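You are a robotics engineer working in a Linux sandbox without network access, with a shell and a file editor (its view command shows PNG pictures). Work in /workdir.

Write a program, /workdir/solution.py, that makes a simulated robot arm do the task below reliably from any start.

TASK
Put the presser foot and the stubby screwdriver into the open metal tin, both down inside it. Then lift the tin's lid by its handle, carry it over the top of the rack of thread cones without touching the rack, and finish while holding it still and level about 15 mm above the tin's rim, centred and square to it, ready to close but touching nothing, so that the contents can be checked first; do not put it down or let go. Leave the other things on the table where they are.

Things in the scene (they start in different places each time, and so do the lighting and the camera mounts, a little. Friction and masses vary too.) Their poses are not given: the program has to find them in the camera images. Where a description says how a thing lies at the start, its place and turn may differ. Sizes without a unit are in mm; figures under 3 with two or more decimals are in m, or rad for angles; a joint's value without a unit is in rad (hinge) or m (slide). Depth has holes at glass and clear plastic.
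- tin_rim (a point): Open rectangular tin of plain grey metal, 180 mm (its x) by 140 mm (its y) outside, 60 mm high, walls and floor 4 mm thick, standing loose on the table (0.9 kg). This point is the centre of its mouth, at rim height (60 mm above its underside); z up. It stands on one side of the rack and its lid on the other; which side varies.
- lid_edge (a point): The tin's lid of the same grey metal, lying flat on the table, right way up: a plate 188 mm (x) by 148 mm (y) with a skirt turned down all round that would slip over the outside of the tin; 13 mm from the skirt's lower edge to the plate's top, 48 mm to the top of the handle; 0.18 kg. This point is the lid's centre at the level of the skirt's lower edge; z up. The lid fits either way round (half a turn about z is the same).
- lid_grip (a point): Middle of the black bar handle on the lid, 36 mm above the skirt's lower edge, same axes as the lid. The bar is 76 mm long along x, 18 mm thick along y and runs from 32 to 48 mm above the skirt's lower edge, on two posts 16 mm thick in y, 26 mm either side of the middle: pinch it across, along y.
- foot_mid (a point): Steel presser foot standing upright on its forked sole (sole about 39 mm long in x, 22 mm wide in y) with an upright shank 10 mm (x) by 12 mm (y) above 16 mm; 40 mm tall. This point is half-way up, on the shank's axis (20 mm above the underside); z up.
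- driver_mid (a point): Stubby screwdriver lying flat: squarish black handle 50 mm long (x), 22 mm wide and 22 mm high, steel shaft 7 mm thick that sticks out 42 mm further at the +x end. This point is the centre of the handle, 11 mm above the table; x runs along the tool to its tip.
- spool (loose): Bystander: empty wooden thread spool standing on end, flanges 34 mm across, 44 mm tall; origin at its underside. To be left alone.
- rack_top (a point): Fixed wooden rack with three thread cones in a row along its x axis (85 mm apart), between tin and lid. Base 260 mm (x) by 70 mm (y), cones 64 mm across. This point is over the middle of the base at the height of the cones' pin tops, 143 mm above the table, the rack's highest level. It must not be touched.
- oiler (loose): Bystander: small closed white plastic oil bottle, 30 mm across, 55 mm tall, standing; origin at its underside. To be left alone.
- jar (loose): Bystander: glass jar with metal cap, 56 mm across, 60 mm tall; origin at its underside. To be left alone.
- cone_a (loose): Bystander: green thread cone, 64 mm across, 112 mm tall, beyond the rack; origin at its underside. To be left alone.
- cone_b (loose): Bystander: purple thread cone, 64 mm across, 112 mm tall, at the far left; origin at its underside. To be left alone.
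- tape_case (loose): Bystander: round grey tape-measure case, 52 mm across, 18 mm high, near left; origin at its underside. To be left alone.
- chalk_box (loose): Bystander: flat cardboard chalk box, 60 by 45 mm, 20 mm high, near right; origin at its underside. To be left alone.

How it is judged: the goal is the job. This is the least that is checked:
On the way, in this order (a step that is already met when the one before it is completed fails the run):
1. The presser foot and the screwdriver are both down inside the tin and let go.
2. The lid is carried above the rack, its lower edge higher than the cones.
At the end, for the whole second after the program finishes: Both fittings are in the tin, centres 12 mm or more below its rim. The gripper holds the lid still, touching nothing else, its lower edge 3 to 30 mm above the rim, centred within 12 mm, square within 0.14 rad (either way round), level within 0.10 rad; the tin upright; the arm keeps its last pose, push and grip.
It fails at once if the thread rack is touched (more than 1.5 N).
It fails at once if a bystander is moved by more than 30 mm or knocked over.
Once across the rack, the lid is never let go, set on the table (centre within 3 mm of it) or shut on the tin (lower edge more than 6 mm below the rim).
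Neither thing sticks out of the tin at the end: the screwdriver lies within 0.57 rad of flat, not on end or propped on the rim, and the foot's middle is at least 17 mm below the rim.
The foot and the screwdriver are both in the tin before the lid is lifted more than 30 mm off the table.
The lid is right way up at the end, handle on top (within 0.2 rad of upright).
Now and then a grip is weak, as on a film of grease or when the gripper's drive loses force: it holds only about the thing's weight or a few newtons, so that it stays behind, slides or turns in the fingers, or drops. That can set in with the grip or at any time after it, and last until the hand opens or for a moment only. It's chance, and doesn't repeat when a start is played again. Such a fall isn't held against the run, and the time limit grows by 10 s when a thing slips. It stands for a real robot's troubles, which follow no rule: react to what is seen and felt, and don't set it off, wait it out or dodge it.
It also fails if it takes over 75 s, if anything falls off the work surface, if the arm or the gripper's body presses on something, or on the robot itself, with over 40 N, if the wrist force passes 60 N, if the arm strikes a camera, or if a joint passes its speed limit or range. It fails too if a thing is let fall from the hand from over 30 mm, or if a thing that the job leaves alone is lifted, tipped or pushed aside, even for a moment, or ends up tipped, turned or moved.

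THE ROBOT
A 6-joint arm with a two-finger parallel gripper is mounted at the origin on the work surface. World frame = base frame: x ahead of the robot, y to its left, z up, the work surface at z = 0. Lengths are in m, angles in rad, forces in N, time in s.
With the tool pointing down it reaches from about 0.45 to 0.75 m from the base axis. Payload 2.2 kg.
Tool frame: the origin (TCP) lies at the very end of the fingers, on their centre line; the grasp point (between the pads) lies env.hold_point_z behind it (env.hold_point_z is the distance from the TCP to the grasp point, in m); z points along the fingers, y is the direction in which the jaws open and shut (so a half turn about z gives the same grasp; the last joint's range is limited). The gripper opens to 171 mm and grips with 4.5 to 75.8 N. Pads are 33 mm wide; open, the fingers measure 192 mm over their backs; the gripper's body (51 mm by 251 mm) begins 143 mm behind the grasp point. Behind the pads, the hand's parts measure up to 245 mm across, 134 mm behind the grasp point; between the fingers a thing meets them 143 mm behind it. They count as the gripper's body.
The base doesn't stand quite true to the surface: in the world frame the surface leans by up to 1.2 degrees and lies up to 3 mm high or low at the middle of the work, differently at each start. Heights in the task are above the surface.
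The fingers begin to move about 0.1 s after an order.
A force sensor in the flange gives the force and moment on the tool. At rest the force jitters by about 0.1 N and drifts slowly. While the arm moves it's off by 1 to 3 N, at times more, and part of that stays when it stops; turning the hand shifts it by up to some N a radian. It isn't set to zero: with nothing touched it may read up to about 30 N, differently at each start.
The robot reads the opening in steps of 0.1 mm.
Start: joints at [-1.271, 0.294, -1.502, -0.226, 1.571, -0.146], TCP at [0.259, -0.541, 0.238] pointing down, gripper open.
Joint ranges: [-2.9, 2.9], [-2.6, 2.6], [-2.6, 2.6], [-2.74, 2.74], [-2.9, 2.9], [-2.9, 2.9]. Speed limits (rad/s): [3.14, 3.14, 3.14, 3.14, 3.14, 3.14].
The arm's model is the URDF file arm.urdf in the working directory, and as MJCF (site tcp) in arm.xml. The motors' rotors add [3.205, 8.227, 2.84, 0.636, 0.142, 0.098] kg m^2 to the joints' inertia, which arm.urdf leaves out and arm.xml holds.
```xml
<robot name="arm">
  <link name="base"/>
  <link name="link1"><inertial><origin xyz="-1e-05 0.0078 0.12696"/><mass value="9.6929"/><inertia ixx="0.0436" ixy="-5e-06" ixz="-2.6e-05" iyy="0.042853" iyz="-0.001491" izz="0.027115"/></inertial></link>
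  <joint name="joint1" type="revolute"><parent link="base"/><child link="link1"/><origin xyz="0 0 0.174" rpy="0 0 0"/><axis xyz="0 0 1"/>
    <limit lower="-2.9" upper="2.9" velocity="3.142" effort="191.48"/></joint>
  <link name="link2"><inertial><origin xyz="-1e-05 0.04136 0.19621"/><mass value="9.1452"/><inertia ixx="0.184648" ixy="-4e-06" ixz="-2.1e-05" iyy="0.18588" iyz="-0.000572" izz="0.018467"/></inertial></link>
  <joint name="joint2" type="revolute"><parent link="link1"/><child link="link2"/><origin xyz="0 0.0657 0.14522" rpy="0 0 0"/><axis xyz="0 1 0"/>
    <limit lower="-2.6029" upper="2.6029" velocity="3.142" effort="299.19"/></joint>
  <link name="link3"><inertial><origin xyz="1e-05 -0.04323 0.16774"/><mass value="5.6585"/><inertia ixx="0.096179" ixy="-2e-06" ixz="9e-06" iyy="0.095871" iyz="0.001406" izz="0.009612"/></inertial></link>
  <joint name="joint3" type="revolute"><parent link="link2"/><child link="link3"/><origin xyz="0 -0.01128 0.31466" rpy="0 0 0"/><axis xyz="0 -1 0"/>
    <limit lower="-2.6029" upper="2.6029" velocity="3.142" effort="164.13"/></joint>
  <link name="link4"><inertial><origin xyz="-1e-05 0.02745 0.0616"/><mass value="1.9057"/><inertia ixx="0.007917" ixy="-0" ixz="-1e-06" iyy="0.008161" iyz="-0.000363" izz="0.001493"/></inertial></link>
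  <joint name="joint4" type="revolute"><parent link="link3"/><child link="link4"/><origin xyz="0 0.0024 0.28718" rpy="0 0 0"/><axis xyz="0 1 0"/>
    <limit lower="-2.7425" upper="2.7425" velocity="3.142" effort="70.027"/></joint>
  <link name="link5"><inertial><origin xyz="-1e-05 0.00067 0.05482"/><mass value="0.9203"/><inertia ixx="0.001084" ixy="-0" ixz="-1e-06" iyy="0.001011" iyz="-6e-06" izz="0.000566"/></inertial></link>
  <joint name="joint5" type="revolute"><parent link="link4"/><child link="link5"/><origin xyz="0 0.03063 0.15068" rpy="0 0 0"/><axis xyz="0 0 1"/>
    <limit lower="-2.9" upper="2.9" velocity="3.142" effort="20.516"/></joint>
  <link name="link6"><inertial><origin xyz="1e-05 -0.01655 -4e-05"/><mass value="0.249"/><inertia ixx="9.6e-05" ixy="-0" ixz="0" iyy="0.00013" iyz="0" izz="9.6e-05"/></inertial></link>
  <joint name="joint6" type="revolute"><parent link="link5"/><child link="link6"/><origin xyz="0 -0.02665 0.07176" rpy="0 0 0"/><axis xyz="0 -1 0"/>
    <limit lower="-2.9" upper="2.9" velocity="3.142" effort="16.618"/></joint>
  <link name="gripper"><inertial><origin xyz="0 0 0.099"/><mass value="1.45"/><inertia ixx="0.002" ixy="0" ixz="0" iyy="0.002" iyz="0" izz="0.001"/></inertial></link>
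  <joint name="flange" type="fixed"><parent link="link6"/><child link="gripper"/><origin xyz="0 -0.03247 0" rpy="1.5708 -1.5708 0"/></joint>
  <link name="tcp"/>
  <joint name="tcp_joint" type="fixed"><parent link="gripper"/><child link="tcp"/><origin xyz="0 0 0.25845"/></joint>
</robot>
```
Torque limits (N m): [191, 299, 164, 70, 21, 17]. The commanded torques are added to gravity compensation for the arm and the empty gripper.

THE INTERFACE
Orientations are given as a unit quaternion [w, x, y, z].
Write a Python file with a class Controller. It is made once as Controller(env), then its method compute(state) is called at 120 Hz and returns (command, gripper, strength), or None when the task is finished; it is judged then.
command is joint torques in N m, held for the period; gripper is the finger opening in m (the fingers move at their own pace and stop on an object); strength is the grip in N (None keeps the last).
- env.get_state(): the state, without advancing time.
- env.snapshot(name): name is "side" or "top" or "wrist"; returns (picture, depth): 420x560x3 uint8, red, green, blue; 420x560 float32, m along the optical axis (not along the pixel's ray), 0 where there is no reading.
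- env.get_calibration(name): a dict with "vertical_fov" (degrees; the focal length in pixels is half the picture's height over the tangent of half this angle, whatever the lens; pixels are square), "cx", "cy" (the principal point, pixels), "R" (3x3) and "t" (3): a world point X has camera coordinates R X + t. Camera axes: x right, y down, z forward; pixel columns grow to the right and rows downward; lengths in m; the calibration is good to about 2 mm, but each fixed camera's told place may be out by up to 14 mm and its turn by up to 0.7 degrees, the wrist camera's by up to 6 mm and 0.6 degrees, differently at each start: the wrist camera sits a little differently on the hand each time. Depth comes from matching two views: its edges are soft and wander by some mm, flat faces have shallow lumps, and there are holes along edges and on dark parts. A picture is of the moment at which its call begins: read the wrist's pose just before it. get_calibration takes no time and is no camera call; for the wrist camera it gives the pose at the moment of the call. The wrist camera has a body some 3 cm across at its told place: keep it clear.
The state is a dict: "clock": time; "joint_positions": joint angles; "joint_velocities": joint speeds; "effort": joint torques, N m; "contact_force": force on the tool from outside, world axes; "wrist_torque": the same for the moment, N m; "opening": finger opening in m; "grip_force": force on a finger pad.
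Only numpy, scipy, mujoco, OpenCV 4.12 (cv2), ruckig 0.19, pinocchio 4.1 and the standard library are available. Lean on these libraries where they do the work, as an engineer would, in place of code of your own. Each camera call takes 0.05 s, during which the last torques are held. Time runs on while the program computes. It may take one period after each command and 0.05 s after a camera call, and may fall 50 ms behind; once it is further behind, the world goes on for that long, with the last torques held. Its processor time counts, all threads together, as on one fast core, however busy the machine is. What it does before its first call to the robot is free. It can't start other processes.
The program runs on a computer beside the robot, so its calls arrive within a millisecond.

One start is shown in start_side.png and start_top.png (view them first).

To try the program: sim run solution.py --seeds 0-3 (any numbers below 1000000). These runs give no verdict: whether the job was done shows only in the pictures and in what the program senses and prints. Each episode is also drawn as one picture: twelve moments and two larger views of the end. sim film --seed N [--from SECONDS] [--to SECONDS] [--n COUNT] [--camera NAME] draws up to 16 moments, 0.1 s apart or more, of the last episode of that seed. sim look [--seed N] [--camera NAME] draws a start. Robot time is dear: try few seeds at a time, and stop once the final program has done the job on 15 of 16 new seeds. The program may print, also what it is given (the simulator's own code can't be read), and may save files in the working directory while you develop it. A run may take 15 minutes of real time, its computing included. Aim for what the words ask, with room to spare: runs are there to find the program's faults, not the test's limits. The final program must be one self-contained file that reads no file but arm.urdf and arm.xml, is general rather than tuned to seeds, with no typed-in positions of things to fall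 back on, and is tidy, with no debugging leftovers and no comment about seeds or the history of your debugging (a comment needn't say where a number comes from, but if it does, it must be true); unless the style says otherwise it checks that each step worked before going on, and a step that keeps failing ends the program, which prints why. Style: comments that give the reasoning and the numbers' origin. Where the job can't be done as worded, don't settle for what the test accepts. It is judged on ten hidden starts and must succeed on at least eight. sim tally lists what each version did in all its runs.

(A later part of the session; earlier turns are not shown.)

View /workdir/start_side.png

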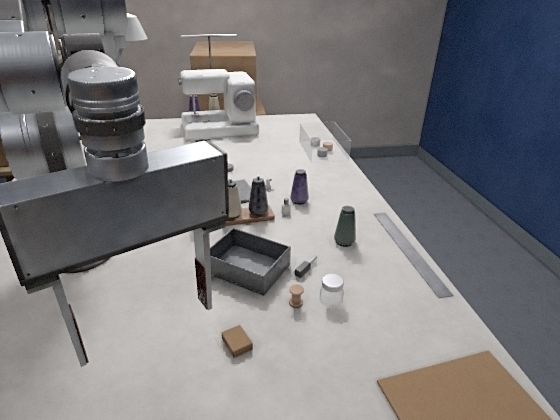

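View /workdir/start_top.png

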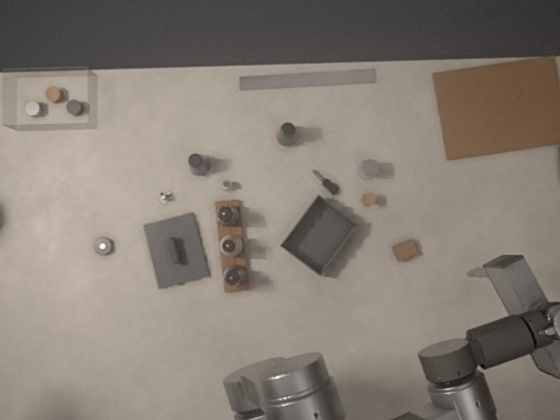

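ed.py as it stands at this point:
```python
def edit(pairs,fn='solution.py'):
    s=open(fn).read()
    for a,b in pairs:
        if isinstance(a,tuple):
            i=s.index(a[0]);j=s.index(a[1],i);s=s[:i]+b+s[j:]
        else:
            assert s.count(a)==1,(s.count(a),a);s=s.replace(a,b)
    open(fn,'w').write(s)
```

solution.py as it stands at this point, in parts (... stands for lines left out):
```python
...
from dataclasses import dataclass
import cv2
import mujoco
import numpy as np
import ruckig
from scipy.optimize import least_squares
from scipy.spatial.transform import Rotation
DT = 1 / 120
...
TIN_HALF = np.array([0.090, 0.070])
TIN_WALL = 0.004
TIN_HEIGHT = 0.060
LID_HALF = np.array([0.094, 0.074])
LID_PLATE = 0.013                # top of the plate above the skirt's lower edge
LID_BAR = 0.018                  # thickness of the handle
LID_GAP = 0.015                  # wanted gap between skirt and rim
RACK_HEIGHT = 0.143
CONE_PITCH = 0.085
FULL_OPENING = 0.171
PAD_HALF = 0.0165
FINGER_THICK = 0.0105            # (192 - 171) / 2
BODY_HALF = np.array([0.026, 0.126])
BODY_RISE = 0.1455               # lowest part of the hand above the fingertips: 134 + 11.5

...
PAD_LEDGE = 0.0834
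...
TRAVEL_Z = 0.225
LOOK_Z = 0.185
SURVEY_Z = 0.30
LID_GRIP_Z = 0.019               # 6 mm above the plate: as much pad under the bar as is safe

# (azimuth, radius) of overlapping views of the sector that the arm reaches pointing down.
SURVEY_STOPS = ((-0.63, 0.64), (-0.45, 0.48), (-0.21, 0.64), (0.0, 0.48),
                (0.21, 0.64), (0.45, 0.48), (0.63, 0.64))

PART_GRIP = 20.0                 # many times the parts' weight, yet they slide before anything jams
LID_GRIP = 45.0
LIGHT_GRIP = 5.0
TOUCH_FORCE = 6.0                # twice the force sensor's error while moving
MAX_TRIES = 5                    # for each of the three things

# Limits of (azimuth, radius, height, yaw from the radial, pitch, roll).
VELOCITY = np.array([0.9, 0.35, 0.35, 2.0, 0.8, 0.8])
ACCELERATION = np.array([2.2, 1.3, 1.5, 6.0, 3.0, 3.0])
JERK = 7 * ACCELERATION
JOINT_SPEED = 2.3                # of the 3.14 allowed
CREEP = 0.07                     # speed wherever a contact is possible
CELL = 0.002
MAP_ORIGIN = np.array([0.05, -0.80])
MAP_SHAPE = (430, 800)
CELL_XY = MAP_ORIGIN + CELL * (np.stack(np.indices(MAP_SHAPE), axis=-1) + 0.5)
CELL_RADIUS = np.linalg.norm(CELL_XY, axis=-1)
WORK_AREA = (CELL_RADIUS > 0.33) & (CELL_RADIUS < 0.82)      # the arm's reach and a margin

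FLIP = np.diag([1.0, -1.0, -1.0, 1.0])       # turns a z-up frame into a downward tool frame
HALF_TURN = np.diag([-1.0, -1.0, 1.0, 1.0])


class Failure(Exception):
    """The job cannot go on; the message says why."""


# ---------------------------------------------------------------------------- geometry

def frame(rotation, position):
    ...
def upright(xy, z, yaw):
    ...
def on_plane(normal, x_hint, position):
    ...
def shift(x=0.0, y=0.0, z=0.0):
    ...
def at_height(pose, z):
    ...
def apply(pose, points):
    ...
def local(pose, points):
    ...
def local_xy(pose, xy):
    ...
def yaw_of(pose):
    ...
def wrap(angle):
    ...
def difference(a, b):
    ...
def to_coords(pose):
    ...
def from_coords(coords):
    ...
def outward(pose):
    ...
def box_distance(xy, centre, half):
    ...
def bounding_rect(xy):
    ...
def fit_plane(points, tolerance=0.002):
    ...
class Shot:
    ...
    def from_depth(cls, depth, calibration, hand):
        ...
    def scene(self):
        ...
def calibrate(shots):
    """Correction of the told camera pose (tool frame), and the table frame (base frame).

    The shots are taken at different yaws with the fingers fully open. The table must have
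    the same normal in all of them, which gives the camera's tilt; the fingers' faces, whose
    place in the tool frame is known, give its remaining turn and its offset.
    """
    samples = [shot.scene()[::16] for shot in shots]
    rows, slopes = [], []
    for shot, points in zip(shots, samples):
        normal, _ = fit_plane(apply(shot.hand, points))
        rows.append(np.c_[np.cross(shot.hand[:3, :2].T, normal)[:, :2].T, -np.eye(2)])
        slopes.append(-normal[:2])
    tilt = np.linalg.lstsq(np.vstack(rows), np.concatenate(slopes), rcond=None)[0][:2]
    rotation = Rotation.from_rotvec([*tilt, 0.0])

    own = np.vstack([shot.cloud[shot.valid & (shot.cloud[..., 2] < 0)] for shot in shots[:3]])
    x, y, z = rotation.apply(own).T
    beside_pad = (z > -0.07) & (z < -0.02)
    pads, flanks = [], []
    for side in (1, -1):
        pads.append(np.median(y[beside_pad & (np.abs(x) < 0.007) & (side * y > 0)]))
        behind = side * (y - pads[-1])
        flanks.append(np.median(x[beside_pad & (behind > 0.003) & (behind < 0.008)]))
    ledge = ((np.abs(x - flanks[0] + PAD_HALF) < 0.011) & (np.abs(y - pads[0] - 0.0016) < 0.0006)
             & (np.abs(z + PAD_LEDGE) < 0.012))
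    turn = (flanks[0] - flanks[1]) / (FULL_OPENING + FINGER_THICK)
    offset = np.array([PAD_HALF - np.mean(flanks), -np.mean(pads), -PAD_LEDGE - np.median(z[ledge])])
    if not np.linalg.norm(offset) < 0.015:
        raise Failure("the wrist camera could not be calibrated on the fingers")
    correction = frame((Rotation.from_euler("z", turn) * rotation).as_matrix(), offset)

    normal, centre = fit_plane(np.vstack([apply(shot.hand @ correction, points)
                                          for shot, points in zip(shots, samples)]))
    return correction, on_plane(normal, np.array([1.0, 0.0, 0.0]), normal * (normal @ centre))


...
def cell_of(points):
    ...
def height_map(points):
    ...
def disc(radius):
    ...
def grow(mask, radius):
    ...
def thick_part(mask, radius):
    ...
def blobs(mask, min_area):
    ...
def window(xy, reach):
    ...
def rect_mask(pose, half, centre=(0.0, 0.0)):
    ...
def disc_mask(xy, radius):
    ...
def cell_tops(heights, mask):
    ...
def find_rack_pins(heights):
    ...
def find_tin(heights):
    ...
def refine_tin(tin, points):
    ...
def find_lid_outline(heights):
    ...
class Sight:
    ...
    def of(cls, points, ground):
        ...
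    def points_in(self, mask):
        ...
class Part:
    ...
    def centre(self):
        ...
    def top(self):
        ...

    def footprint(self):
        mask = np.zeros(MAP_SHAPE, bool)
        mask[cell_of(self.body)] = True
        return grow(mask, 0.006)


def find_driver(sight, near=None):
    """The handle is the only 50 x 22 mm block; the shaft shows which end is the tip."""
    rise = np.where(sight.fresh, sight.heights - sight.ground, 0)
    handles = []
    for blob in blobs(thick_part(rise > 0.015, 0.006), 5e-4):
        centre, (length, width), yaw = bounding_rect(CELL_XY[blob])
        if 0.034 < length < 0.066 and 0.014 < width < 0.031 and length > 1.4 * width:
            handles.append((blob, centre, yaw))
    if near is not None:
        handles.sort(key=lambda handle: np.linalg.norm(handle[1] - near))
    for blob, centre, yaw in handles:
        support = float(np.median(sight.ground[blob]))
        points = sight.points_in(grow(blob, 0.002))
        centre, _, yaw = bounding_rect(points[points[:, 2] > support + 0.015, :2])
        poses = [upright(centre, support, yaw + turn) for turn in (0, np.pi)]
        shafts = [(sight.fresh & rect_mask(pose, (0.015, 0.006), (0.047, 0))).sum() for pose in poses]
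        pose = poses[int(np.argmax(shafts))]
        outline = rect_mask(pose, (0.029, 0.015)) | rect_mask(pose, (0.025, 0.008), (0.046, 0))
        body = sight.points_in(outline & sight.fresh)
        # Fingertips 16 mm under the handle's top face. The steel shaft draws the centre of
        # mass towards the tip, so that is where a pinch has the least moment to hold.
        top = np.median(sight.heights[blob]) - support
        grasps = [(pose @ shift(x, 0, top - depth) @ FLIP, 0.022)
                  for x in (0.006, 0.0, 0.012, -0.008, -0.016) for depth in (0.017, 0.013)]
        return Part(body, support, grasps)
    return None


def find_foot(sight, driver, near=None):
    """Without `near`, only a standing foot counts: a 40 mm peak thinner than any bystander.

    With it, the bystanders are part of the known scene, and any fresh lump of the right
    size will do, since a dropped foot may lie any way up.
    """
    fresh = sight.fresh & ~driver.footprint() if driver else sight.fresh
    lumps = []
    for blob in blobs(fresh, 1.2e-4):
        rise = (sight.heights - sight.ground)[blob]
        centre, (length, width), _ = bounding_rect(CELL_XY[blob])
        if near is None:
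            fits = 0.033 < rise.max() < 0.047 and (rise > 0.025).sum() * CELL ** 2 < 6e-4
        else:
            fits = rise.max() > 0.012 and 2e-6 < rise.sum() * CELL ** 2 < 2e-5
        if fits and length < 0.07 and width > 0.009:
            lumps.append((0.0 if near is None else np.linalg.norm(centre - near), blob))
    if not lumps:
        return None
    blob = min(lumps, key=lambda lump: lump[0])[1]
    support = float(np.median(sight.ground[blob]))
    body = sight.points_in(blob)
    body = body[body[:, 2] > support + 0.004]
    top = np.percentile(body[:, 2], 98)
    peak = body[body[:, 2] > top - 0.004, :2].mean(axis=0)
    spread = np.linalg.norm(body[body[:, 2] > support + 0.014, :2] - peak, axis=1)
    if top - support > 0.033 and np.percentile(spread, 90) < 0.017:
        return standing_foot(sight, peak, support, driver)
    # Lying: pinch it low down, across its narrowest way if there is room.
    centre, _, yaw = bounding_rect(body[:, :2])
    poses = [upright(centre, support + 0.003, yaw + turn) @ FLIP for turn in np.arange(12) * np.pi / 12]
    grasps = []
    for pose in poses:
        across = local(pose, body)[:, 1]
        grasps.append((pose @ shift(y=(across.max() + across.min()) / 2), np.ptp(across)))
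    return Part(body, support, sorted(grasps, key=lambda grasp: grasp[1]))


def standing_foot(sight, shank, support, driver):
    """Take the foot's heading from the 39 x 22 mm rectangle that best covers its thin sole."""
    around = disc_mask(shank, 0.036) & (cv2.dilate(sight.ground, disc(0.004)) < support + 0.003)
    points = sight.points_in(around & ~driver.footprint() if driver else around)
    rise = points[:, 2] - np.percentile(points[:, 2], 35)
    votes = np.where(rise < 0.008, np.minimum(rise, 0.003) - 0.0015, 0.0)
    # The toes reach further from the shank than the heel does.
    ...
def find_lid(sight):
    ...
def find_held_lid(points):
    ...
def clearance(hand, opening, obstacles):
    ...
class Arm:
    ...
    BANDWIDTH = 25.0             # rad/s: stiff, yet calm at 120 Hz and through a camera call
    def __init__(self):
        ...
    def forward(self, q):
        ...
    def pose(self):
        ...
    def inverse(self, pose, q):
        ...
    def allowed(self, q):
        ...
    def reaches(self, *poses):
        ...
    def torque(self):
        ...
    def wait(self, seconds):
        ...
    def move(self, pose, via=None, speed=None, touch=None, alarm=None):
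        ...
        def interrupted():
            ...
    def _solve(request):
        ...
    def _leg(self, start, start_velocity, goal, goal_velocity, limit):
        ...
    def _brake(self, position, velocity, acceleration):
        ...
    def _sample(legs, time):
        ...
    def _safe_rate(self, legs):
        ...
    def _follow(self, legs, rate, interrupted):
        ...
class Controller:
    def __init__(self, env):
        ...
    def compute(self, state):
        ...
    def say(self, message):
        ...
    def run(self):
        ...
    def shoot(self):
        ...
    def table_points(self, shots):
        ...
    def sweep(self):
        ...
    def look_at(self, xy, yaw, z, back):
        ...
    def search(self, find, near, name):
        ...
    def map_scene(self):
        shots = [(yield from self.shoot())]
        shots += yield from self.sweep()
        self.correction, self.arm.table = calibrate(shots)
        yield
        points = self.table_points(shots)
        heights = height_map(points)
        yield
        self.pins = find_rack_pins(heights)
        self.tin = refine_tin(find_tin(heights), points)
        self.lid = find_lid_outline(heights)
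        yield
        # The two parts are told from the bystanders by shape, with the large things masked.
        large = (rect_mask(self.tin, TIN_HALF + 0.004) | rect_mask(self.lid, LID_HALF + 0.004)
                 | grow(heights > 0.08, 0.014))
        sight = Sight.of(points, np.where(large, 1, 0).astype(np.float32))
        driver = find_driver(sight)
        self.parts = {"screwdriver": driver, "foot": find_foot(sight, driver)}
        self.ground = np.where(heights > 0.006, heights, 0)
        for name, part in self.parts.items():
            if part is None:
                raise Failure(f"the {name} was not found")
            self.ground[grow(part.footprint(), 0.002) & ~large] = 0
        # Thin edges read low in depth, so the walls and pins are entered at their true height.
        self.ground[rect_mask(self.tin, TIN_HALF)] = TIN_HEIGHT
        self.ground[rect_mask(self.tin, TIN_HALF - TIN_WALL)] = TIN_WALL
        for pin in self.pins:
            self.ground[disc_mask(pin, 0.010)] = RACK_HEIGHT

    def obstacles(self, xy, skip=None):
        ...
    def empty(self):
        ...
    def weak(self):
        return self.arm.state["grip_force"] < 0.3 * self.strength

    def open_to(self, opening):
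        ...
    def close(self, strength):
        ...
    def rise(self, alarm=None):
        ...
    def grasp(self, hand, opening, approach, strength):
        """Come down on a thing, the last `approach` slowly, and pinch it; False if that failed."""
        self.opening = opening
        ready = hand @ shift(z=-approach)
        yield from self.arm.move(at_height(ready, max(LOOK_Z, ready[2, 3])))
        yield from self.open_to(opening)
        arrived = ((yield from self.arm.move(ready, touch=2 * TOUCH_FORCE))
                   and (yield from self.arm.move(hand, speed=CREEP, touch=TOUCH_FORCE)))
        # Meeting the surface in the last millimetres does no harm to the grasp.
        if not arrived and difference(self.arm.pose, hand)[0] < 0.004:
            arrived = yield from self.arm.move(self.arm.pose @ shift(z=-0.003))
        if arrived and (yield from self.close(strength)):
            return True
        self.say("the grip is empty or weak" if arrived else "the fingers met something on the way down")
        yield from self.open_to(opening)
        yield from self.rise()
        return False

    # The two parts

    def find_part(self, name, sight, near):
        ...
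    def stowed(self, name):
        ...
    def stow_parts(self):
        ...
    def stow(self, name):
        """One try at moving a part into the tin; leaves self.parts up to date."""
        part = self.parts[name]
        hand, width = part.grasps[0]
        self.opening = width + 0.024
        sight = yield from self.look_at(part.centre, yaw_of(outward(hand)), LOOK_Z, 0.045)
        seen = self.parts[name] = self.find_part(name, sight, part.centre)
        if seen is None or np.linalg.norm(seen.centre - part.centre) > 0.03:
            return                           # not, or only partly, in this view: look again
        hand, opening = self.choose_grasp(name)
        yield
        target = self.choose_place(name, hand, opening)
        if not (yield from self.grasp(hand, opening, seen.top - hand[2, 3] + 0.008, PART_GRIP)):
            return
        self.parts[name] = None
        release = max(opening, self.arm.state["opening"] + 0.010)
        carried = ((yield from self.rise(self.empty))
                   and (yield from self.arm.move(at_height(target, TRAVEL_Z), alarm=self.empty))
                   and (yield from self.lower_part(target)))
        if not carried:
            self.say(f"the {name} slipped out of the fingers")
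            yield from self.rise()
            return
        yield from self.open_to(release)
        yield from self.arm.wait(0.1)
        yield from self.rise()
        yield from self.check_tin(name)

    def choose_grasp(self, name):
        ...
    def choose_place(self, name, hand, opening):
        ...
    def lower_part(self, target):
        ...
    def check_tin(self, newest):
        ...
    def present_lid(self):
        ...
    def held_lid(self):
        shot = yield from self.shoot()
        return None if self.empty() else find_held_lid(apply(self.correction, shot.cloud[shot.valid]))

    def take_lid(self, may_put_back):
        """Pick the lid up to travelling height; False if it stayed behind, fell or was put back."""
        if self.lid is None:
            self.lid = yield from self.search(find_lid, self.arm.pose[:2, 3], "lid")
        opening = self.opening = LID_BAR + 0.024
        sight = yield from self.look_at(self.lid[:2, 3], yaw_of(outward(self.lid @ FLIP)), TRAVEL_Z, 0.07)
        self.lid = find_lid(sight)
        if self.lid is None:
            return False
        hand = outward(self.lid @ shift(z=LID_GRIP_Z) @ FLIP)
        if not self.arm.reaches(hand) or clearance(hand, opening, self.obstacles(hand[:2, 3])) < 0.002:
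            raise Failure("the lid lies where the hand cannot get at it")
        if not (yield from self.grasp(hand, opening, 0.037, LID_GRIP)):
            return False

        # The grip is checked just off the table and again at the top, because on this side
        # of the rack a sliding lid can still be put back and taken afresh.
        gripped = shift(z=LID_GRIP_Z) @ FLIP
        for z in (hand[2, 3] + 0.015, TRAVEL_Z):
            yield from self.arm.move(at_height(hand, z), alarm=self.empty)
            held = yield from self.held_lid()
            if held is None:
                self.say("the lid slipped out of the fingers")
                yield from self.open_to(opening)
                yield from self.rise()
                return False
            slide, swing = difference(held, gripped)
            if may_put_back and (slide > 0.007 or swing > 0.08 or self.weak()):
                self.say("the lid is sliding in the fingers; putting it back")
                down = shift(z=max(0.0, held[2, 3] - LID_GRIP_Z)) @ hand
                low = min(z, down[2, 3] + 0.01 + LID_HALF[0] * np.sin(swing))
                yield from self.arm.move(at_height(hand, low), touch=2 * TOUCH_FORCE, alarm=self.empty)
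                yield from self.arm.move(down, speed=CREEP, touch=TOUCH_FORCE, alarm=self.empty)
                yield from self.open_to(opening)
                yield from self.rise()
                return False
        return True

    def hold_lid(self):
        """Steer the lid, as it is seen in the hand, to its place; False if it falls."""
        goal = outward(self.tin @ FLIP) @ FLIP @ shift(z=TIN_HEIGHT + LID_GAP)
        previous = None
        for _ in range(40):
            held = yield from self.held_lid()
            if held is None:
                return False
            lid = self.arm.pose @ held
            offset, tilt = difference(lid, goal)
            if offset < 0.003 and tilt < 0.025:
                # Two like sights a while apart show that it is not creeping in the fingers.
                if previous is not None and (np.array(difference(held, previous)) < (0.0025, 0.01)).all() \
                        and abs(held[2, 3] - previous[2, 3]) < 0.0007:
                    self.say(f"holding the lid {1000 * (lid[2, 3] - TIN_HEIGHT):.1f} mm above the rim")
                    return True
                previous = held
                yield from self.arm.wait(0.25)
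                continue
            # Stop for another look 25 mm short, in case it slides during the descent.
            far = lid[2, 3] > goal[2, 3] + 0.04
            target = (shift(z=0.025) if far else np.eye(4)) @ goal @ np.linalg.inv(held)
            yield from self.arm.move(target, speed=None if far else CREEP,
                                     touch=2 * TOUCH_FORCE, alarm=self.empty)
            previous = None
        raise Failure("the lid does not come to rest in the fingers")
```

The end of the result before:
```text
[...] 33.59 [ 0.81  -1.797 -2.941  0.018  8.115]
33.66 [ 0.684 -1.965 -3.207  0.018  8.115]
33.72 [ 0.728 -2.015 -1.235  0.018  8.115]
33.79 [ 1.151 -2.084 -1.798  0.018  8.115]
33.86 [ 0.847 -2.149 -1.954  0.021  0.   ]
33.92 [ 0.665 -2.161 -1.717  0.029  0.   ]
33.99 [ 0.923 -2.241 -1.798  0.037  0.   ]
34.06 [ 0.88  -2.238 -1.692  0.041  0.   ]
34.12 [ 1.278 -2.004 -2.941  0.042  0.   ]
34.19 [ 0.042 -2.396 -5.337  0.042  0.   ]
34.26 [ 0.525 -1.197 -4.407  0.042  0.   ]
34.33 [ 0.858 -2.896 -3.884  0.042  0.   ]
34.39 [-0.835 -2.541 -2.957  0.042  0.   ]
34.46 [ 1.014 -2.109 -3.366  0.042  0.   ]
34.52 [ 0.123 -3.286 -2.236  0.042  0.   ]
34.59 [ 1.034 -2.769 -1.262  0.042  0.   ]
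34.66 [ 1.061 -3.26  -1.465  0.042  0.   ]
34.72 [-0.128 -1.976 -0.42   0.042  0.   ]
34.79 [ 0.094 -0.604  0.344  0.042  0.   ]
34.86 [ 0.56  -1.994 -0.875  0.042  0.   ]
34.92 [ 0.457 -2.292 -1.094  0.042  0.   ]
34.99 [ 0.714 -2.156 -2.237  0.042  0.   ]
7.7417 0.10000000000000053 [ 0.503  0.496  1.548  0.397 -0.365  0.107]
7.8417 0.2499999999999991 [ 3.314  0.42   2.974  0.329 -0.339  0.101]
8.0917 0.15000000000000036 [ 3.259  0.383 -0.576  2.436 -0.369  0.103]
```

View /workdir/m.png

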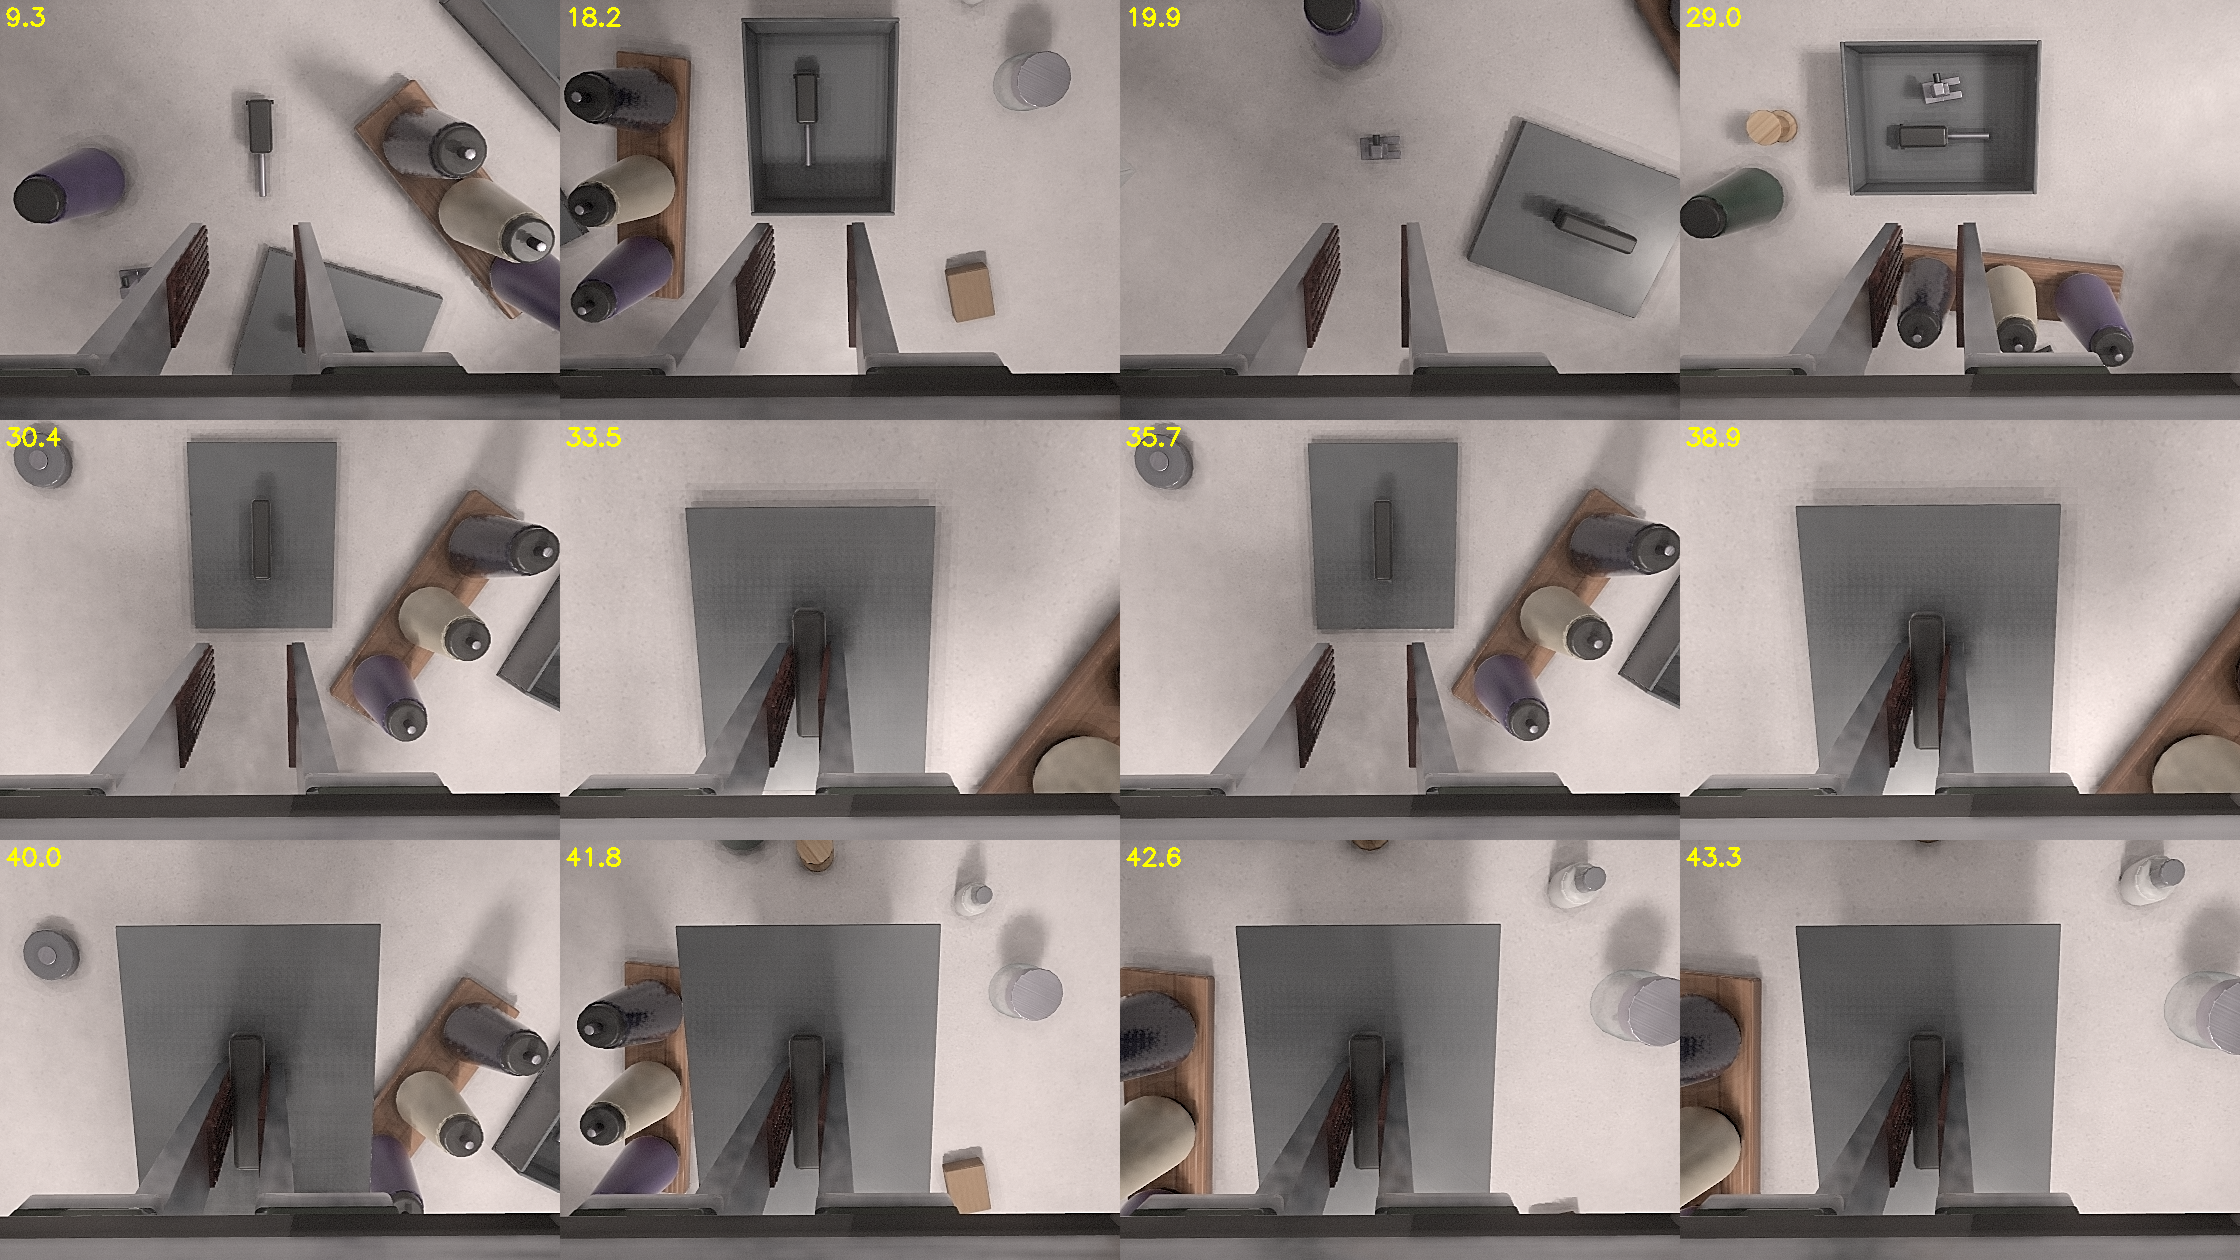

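```bash
cd /workdir; python - <<'E'
from ed import edit
edit([
("RACK_HEIGHT = 0.143\n","RACK_HALF = np.array([0.130, 0.035])\nRACK_HEIGHT = 0.143\n"),
("LIGHT_GRIP = 5.0\n","LIGHT_GRIP = 5.0\nFULL_GRIP = 75.0\n"),
("""    offset = np.array([PAD_HALF - np.mean(flanks), -np.mean(pads), -PAD_LEDGE - np.median(z[ledge])])
""","""    along = -PAD_LEDGE - np.median(z[ledge]) if ledge.sum() > 30 else 0.0    # the body may hide it
    offset = np.array([PAD_HALF - np.mean(flanks), -np.mean(pads), along])
"""),
(("def find_driver","    # Lying: pinch"),'''def find_driver(sight, near=None):
    """The handle is the only 50 x 22 mm block; the shaft shows which end is the tip.

    With `near`, the bystanders are part of the known scene and the nearest block is taken,
    even if its shaft is hidden. Without it, the one with the plainest shaft is.
    """
    rise = np.where(sight.fresh, sight.heights - sight.ground, 0)
    handles = []
    for blob in blobs(thick_part(rise > 0.015, 0.006), 5e-4):
        _, (length, width), _ = bounding_rect(CELL_XY[blob])
        if not (0.034 < length < 0.066 and 0.014 < width < 0.033 and length > 1.3 * width):
            continue
        support = float(np.median(sight.ground[blob]))
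        points = sight.points_in(grow(blob, 0.002))
        centre, _, yaw = bounding_rect(points[points[:, 2] > support + 0.015, :2])
        for pose in (upright(centre, 0, yaw), upright(centre, 0, yaw + np.pi)):
            shaft = (sight.fresh & rect_mask(pose, (0.015, 0.006), (0.047, 0))).sum()
            if near is not None:
                handles.append(((-np.linalg.norm(centre - near), shaft), pose, blob, support))
            elif shaft > 15:
                handles.append((shaft, pose, blob, support))
    if not handles:
        return None
    _, pose, blob, support = max(handles, key=lambda handle: handle[0])
    outline = rect_mask(pose, (0.029, 0.015)) | rect_mask(pose, (0.025, 0.008), (0.046, 0))
    top = float(np.median(sight.heights[blob]))
    if top - support > 0.028:                # propped on something: reckon from the handle's underside
        support = top - 0.022
    # The fingertips go well below the handle's middle, or less far if the body needs the height
    # to clear the rack. The steel shaft draws the centre of mass towards the tip, so that is
    # where a pinch has the least moment to hold.
    grasps = [(pose @ shift(x, 0, top - depth) @ FLIP, 0.022)
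              for x in (0.006, 0.0, 0.012, -0.008, -0.016) for depth in (0.017, 0.013)]
    return Part(sight.points_in(outline & sight.fresh), support, grasps)


def pick_out_foot(sight, driver):
    """The foot among the bystanders: a 40 mm peak, far thinner than the spool or the oiler."""
    peaks = []
    for blob in blobs(sight.fresh & (sight.heights > 0.026), 6e-5):
        if 0.033 < sight.heights[blob].max() < 0.047 and blob.sum() * CELL ** 2 < 6e-4:
            points = sight.points_in(blob)
            peaks.append(points[points[:, 2] > 0.032, :2])
    # A real surface holds many more points than a streak of stray ones.
    return standing_foot(sight, max(peaks, key=len).mean(axis=0), 0.0, driver) if peaks else None


def find_foot(sight, driver, near):
    """The nearest fresh lump of the foot's size, whichever way up a fall has left it."""
    lumps = []
    for blob in blobs(sight.fresh & ~driver.footprint() if driver else sight.fresh, 1.2e-4):
        rise = (sight.heights - sight.ground)[blob]
        centre, (length, width), _ = bounding_rect(CELL_XY[blob])
        if rise.max() > 0.012 and 2e-6 < rise.sum() * CELL ** 2 < 2e-5 and length < 0.07 and width > 0.009:
            lumps.append((np.linalg.norm(centre - near), blob))
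    if not lumps:
        return None
    blob = min(lumps, key=lambda lump: lump[0])[1]
    support = float(np.median(sight.ground[blob]))
    body = sight.points_in(blob)
    body = body[body[:, 2] > support + 0.004]
    top = np.percentile(body[:, 2], 98)
    if top - support > 0.033:
        peak = body[body[:, 2] > top - 0.004, :2].mean(axis=0)
        spread = np.linalg.norm(body[body[:, 2] > support + 0.014, :2] - peak, axis=1)
        if np.percentile(spread, 90) < 0.017:
            return standing_foot(sight, peak, support, driver)
'''),
(("        large = (rect_mask","        for name, part in self.parts.items():\n            if part is None"),'''        along = self.pins[2] - self.pins[0]
        rack = upright(self.pins[1], 0, np.arctan2(along[1], along[0]))
        large = (rect_mask(self.tin, TIN_HALF + 0.004) | rect_mask(self.lid, LID_HALF + 0.004)
                 | rect_mask(rack, RACK_HALF + 0.004) | grow(heights > 0.08, 0.012))
        sight = Sight.of(points, large.astype(np.float32))
        driver = find_driver(sight)
        self.parts = {"screwdriver": driver, "foot": pick_out_foot(sight, driver)}
        yield
        self.ground = cv2.morphologyEx(heights, cv2.MORPH_OPEN, np.ones((3, 3), np.uint8))
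        self.ground[self.ground < 0.006] = 0
'''),
("< 0.3 * self.strength","< 0.6 * self.strength"),
("""        self.parts[name] = None
        release = max(opening, self.arm.state["opening"] + 0.010)
        carried = ((yield from self.rise(self.empty))
                   and (yield from self.arm.move(at_height(target, TRAVEL_Z), alarm=self.empty))
                   and (yield from self.lower_part(target)))
        if not carried:
            self.say(f"the {name} slipped out of the fingers")
""","""        release = max(opening, self.arm.state["opening"] + 0.010)
        lifted = yield from self.rise(self.empty)
        if lifted:                           # a part lost before this is still about where it was
            self.parts[name] = None
        if not (lifted and (yield from self.arm.move(at_height(target, TRAVEL_Z), alarm=self.empty))
                and (yield from self.lower_part(target))):
            self.say(f"the {name} slipped out of the fingers")
"""),
("""        shot = yield from self.shoot()
        return None if self.empty() else find_held_lid(apply(self.correction, shot.cloud[shot.valid]))
""",'''        """Pose of the lid in the tool frame; None if the fingers have lost it."""
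        for _ in range(3):
            shot = yield from self.shoot()
            if self.empty():
                return None
            held = find_held_lid(apply(self.correction, shot.cloud[shot.valid]))
            if held is not None:
                return held
        raise Failure("the fingers hold something, but no lid is seen under them")
'''),
("""                yield from self.rise()
                return False
        return True
""","""                yield from self.rise()
                return False
        if hand[2, 2] > -0.999:              # picked up askew after a fall: level it before it travels
            yield from self.arm.move(from_coords([*to_coords(self.arm.pose)[:4], 0, 0]), alarm=self.empty)
        return True
"""),
("""        gripped = shift(z=LID_GRIP_Z) @ FLIP
""",""),
("difference(held, gripped)","difference(held, LID_GRIPPED)"),
("hand = outward(self.lid @ shift(z=LID_GRIP_Z) @ FLIP)","hand = outward(self.lid @ LID_GRIPPED)"),
("HALF_TURN = np.diag([-1.0, -1.0, 1.0, 1.0])\n","""HALF_TURN = np.diag([-1.0, -1.0, 1.0, 1.0])
LID_GRIPPED = FLIP.copy()                    # the tool in the lid's frame, and the other way round
LID_GRIPPED[2, 3] = LID_GRIP_Z
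"""),
("""            lid = self.arm.pose @ held
""","""            if difference(held, LID_GRIPPED)[0] > 0.007:
                self.strength = FULL_GRIP    # it has slid, and may not be put down on this side
            lid = self.arm.pose @ held
"""),
("""                if previous is not None and (np.array(difference(held, previous)) < (0.0025, 0.01)).all() \\
                        and abs(held[2, 3] - previous[2, 3]) < 0.0007:
""","""                if (previous is not None and abs(held[2, 3] - previous[2, 3]) < 0.0007
                        and difference(held, previous)[1] < 0.01):
"""),
])
E
cat > inj.py <<'E'


Rec0=Controller
class Controller(Rec0):
    """Drops one thing on purpose, a set time after its first grip."""
    def __init__(s,env):
        super().__init__(env); s.n=0; s.t=None
        r=np.random.default_rng(s.env.id); s.which=WHICH; s.delay=r.uniform(*DELAY); s.done=False
    def close(s,f):
        r=yield from super().close(f); s.n+=1
        if s.n==s.which: s.t=s.arm.state['clock']+s.delay
        return r
    def compute(s,st):
        r=super().compute(st)
        if r is not None and s.t and s.t<st['clock']<s.t+.3:
            if not s.done: s.done=True; s.say(f'INJECT at {s.arm.pose[:3,3].round(3)}')
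            return r[0],.03,r[2]
        return r
E
cat > mk.sh <<'E'
cat solution.py hook.py > dev.py
(cat solution.py hook.py inj.py; echo "WHICH=$1; DELAY=($2,$3)") > devi.py
E
sh mk.sh 2 0.9 2.2; sim run devi.py --seeds 10-12; sh mk.sh 1 0.9 2.2; sim run devi.py --seeds 13-15
```

```text
seed 10: ran (61.45 s, 0.64 s of it while the program computed)
  peaks (forces smoothed over 0.04 s; joint_speed as a share of its limit): {'wrist_N': 5.67, 'joint_speed': 0.65}
  printed:
    [ 10.5 s] grasp screwdriver [ 0.4765 -0.4704  0.0051] yaw -0.63 open 0.042 n 10 room 0.057
    [ 13.0 s] closed 0.0219 20.0
    [ 19.5 s] the screwdriver is down in the tin
    [ 21.6 s] grasp foot [0.5143 0.354  0.017 ] yaw -0.17 open 0.032 n 6 room 0.042
    [ 24.0 s] closed 0.0099 20.0
    [ 24.9 s] INJECT at [0.514 0.354 0.225]
    [ 25.9 s] the foot slipped out of the fingers
    [ 31.0 s] grasp foot [0.5526 0.399  0.003 ] yaw -0.06 open 0.054 n 12 room 0.013
    [ 35.0 s] closed 0.0212 19.4
    [ 42.4 s] the foot is down in the tin
    [ 42.4 s] both parts are seen down in the tin
    [ 48.2 s] closed 0.0177 45.0
    [ 48.7 s] held [ 0.  0. 19.] [-0.     0.001 -0.   ] grip 22.3
    [ 48.7 s] the lid is sliding in the fingers; putting it back
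    [ 54.0 s] closed 0.0177 45.0
    [ 54.6 s] held [ 0. -0. 19.] [0.    0.001 0.   ] grip 45.0
    [ 55.7 s] held [-2. -0. 19.] [0.    0.001 0.   ] grip 45.0
    [ 58.2 s] held [-2.  -0.  19.1] [0. 0. 0.] grip 45.0
    [ 59.0 s] held [-2.  -0.  19.1] [0.001 0.    0.   ] grip 45.0
    [ 59.7 s] held [ 0.  -0.  19.1] [0.001 0.    0.   ] grip 45.0
    [ 60.1 s] held [ 0.  -0.  19.1] [0. 0. 0.] grip 45.0
    [ 60.1 s] holding the lid 15.0 mm above the rim
    id 51963 cal [ 3.2  3.8 -1.8]
seed 11: ran (46.09 s, 0.51 s of it while the program computed)
  peaks (forces smoothed over 0.04 s; joint_speed as a share of its limit): {'wrist_N': 4.5, 'joint_speed': 0.66}
  printed:
    [  9.2 s] grasp screwdriver [0.4664 0.4882 0.0053] yaw 1.47 open 0.042 n 10 room 0.027
    [ 11.6 s] closed 0.0219 20.0
    [ 18.3 s] the screwdriver is down in the tin
    [ 19.4 s] grasp foot [0.6006 0.2055 0.017 ] yaw 1.22 open 0.032 n 6 room 0.047
    [ 21.8 s] closed 0.0099 20.0
    [ 23.0 s] INJECT at [0.579 0.216 0.225]
    [ 23.7 s] the foot slipped out of the fingers
    [ 25.4 s] grasp foot [0.4748 0.3227 0.003 ] yaw 1.34 open 0.054 n 12 room 0.020
    [ 28.2 s] closed 0.0284 18.9
    [ 34.8 s] the foot is down in the tin
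    [ 34.8 s] both parts are seen down in the tin
    [ 39.2 s] closed 0.0177 45.0
    [ 39.7 s] held [ 0.   0.  18.7] [-0.001  0.    -0.   ] grip 45.0
    [ 40.8 s] held [ 0.   0.  18.7] [-0.001  0.    -0.   ] grip 45.0
    [ 42.8 s] held [ 0.   0.  18.7] [-0.001  0.001 -0.   ] grip 45.0
    [ 43.7 s] held [ 0.   0.  18.7] [-0.001  0.001 -0.   ] grip 45.0
    [ 44.4 s] held [ 0.   0.  18.7] [-0.001  0.    -0.   ] grip 45.0
    [ 44.8 s] held [ 0.   0.  18.7] [-0.001  0.    -0.   ] grip 45.0
    [ 44.8 s] holding the lid 15.0 mm above the rim
    id 53136 cal [ 4.8 -3.  -1.3]
seed 12: ran (48.84 s, 0.57 s of it while the program computed)
  peaks (forces smoothed over 0.04 s; joint_speed as a share of its limit): {'wrist_N': 5.45, 'joint_speed': 0.64}
  printed:
    [  9.4 s] grasp screwdriver [0.5525 0.1371 0.0048] yaw -0.66 open 0.042 n 10 room 0.038
    [ 11.6 s] closed 0.0219 20.0
    [ 18.3 s] the screwdriver is down in the tin
    [ 20.2 s] grasp foot [0.4633 0.4386 0.017 ] yaw 2.20 open 0.032 n 6 room 0.071
    [ 22.6 s] closed 0.0101 20.0
    [ 24.3 s] INJECT at [0.578 0.223 0.225]
    [ 25.2 s] the foot slipped out of the fingers
    [ 28.1 s] grasp foot [ 0.6388 -0.036   0.003 ] yaw 1.08 open 0.051 n 12 room 0.011
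    [ 30.6 s] closed 0.0304 19.6
    [ 37.0 s] the foot is down in the tin
    [ 37.0 s] both parts are seen down in the tin
    [ 41.9 s] closed 0.0177 45.0
    [ 42.4 s] held [ 0.   0.  19.2] [-0.     0.001 -0.   ] grip 45.0
    [ 43.5 s] held [ 0.  -0.  19.1] [0.    0.001 0.   ] grip 45.0
    [ 45.5 s] held [ 0.   0.  19.2] [-0.     0.001 -0.   ] grip 45.0
    [ 46.4 s] held [ 0.   0.  19.2] [-0.     0.001 -0.   ] grip 45.0
    [ 47.1 s] held [ 0.   0.  19.2] [-0.     0.001 -0.   ] grip 45.0
    [ 47.5 s] held [ 0.   0.  19.2] [-0.     0.001 -0.   ] grip 45.0
    [ 47.5 s] holding the lid 15.0 mm above the rim
    id 54656 cal [-1.9  0.5  5.3]
seed 10 drawn, picture: /workdir/pics/film_10_10.png
seed 11 drawn, picture: /workdir/pics/film_10_11.png
seed 12 drawn, picture: /workdir/pics/film_10_12.png
3 run
seed 13: ran (47.92 s, 0.48 s of it while the program computed)
  peaks (forces smoothed over 0.04 s; joint_speed as a share of its limit): {'wrist_N': 5.68, 'joint_speed': 0.64}
  printed:
    [  9.5 s] grasp screwdriver [0.6265 0.1169 0.0047] yaw 1.43 open 0.042 n 10 room 0.051
    [ 11.9 s] closed 0.0219 20.0
    [ 13.0 s] INJECT at [0.626 0.117 0.225]
    [ 13.9 s] the screwdriver slipped out of the fingers
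    [ 16.7 s] grasp screwdriver [ 0.6542 -0.0096  0.0048] yaw 1.26 open 0.042 n 10 room 0.019
    [ 19.0 s] closed 0.0219 20.0
    [ 25.5 s] the screwdriver is down in the tin
    [ 27.8 s] grasp foot [ 0.4445 -0.4092  0.017 ] yaw -1.85 open 0.032 n 6 room 0.036
    [ 30.1 s] closed 0.0099 20.0
    [ 36.6 s] the foot is down in the tin
    [ 36.6 s] both parts are seen down in the tin
    [ 41.2 s] closed 0.0177 45.0
    [ 41.7 s] held [ 0.  -0.  19.5] [0. 0. 0.] grip 45.0
    [ 42.8 s] held [ 0.  -0.  19.5] [0.    0.001 0.   ] grip 45.0
    [ 44.6 s] held [ 0.  -0.  19.5] [0. 0. 0.] grip 45.0
    [ 45.5 s] held [ 0.  -0.  19.5] [0. 0. 0.] grip 45.0
    [ 46.2 s] held [ 0.  -0.  19.5] [0.    0.001 0.   ] grip 45.0
    [ 46.6 s] held [ 0.  -0.  19.5] [0. 0. 0.] grip 45.0
    [ 46.6 s] holding the lid 15.0 mm above the rim
    id 55485 cal [-0.7 -3.9  3.9]
seed 14: ran (40.6 s, 0.59 s of it while the program computed)
  peaks (forces smoothed over 0.04 s; joint_speed as a share of its limit): {'wrist_N': 6.97, 'joint_speed': 0.65}
  printed:
    [  9.3 s] grasp screwdriver [0.5894 0.1906 0.009 ] yaw 0.04 open 0.042 n 10 room 0.011
    [ 11.7 s] closed 0.0219 20.0
    [ 13.7 s] INJECT at [0.387 0.238 0.225]
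    [ 14.4 s] the screwdriver slipped out of the fingers
    [ 17.2 s] the screwdriver is down in the tin
    [ 19.0 s] grasp foot [ 0.6142 -0.1802  0.017 ] yaw -1.78 open 0.032 n 6 room 0.056
    [ 22.9 s] closed 0.0099 20.0
    [ 29.6 s] the foot is down in the tin
    [ 29.6 s] both parts are seen down in the tin
    [ 33.8 s] closed 0.0177 45.0
    [ 34.3 s] held [-2.  -0.  19.1] [0. 0. 0.] grip 45.0
    [ 35.4 s] held [-2.  -0.  19.1] [0. 0. 0.] grip 45.0
    [ 37.3 s] held [-2.  -0.  19.1] [ 0. -0. -0.] grip 45.0
    [ 38.2 s] held [-2.  -0.  19.1] [0. 0. 0.] grip 45.0
    [ 38.9 s] held [-2.  -0.  19.1] [0. 0. 0.] grip 45.0
    [ 39.3 s] held [-2.  -0.  19.1] [0. 0. 0.] grip 45.0
    [ 39.3 s] holding the lid 15.0 mm above the rim
    id 52095 cal [ 2.3 -1.3  2.2]
seed 15: ran (38.45 s, 0.51 s of it while the program computed)
  peaks (forces smoothed over 0.04 s; joint_speed as a share of its limit): {'wrist_N': 5.64, 'joint_speed': 0.67}
  printed:
    [  9.5 s] grasp screwdriver [0.4779 0.4494 0.0049] yaw -0.47 open 0.042 n 10 room 0.043
    [ 11.9 s] closed 0.0219 20.0
    [ 13.4 s] INJECT at [0.443 0.355 0.225]
    [ 14.2 s] the screwdriver slipped out of the fingers
    [ 16.2 s] the screwdriver is down in the tin
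    [ 17.9 s] grasp foot [ 0.6058 -0.2197  0.017 ] yaw 0.59 open 0.032 n 6 room 0.031
    [ 20.4 s] closed 0.0101 20.0
    [ 27.0 s] the foot is down in the tin
    [ 27.0 s] both parts are seen down in the tin
    [ 31.5 s] closed 0.0177 45.0
    [ 32.0 s] held [ 0.  -0.  18.7] [0.    0.001 0.   ] grip 45.0
    [ 33.1 s] held [ 0.  -0.  18.7] [0.    0.001 0.   ] grip 45.0
    [ 35.2 s] held [-2.   0.  18.7] [-0.     0.001 -0.   ] grip 45.0
    [ 36.0 s] held [ 0.  -0.  18.7] [0.    0.001 0.   ] grip 45.0
    [ 36.7 s] held [ 0.  -0.  18.7] [0.    0.001 0.   ] grip 45.0
    [ 37.1 s] held [ 0.  -0.  18.7] [0.    0.001 0.   ] grip 45.0
    [ 37.1 s] holding the lid 15.0 mm above the rim
    id 53191 cal [0.1 5.5 5.1]
seed 13 drawn, picture: /workdir/pics/film_13_13.png
seed 14 drawn, picture: /workdir/pics/film_13_14.png
seed 15 drawn, picture: /workdir/pics/film_13_15.png
3 run
```

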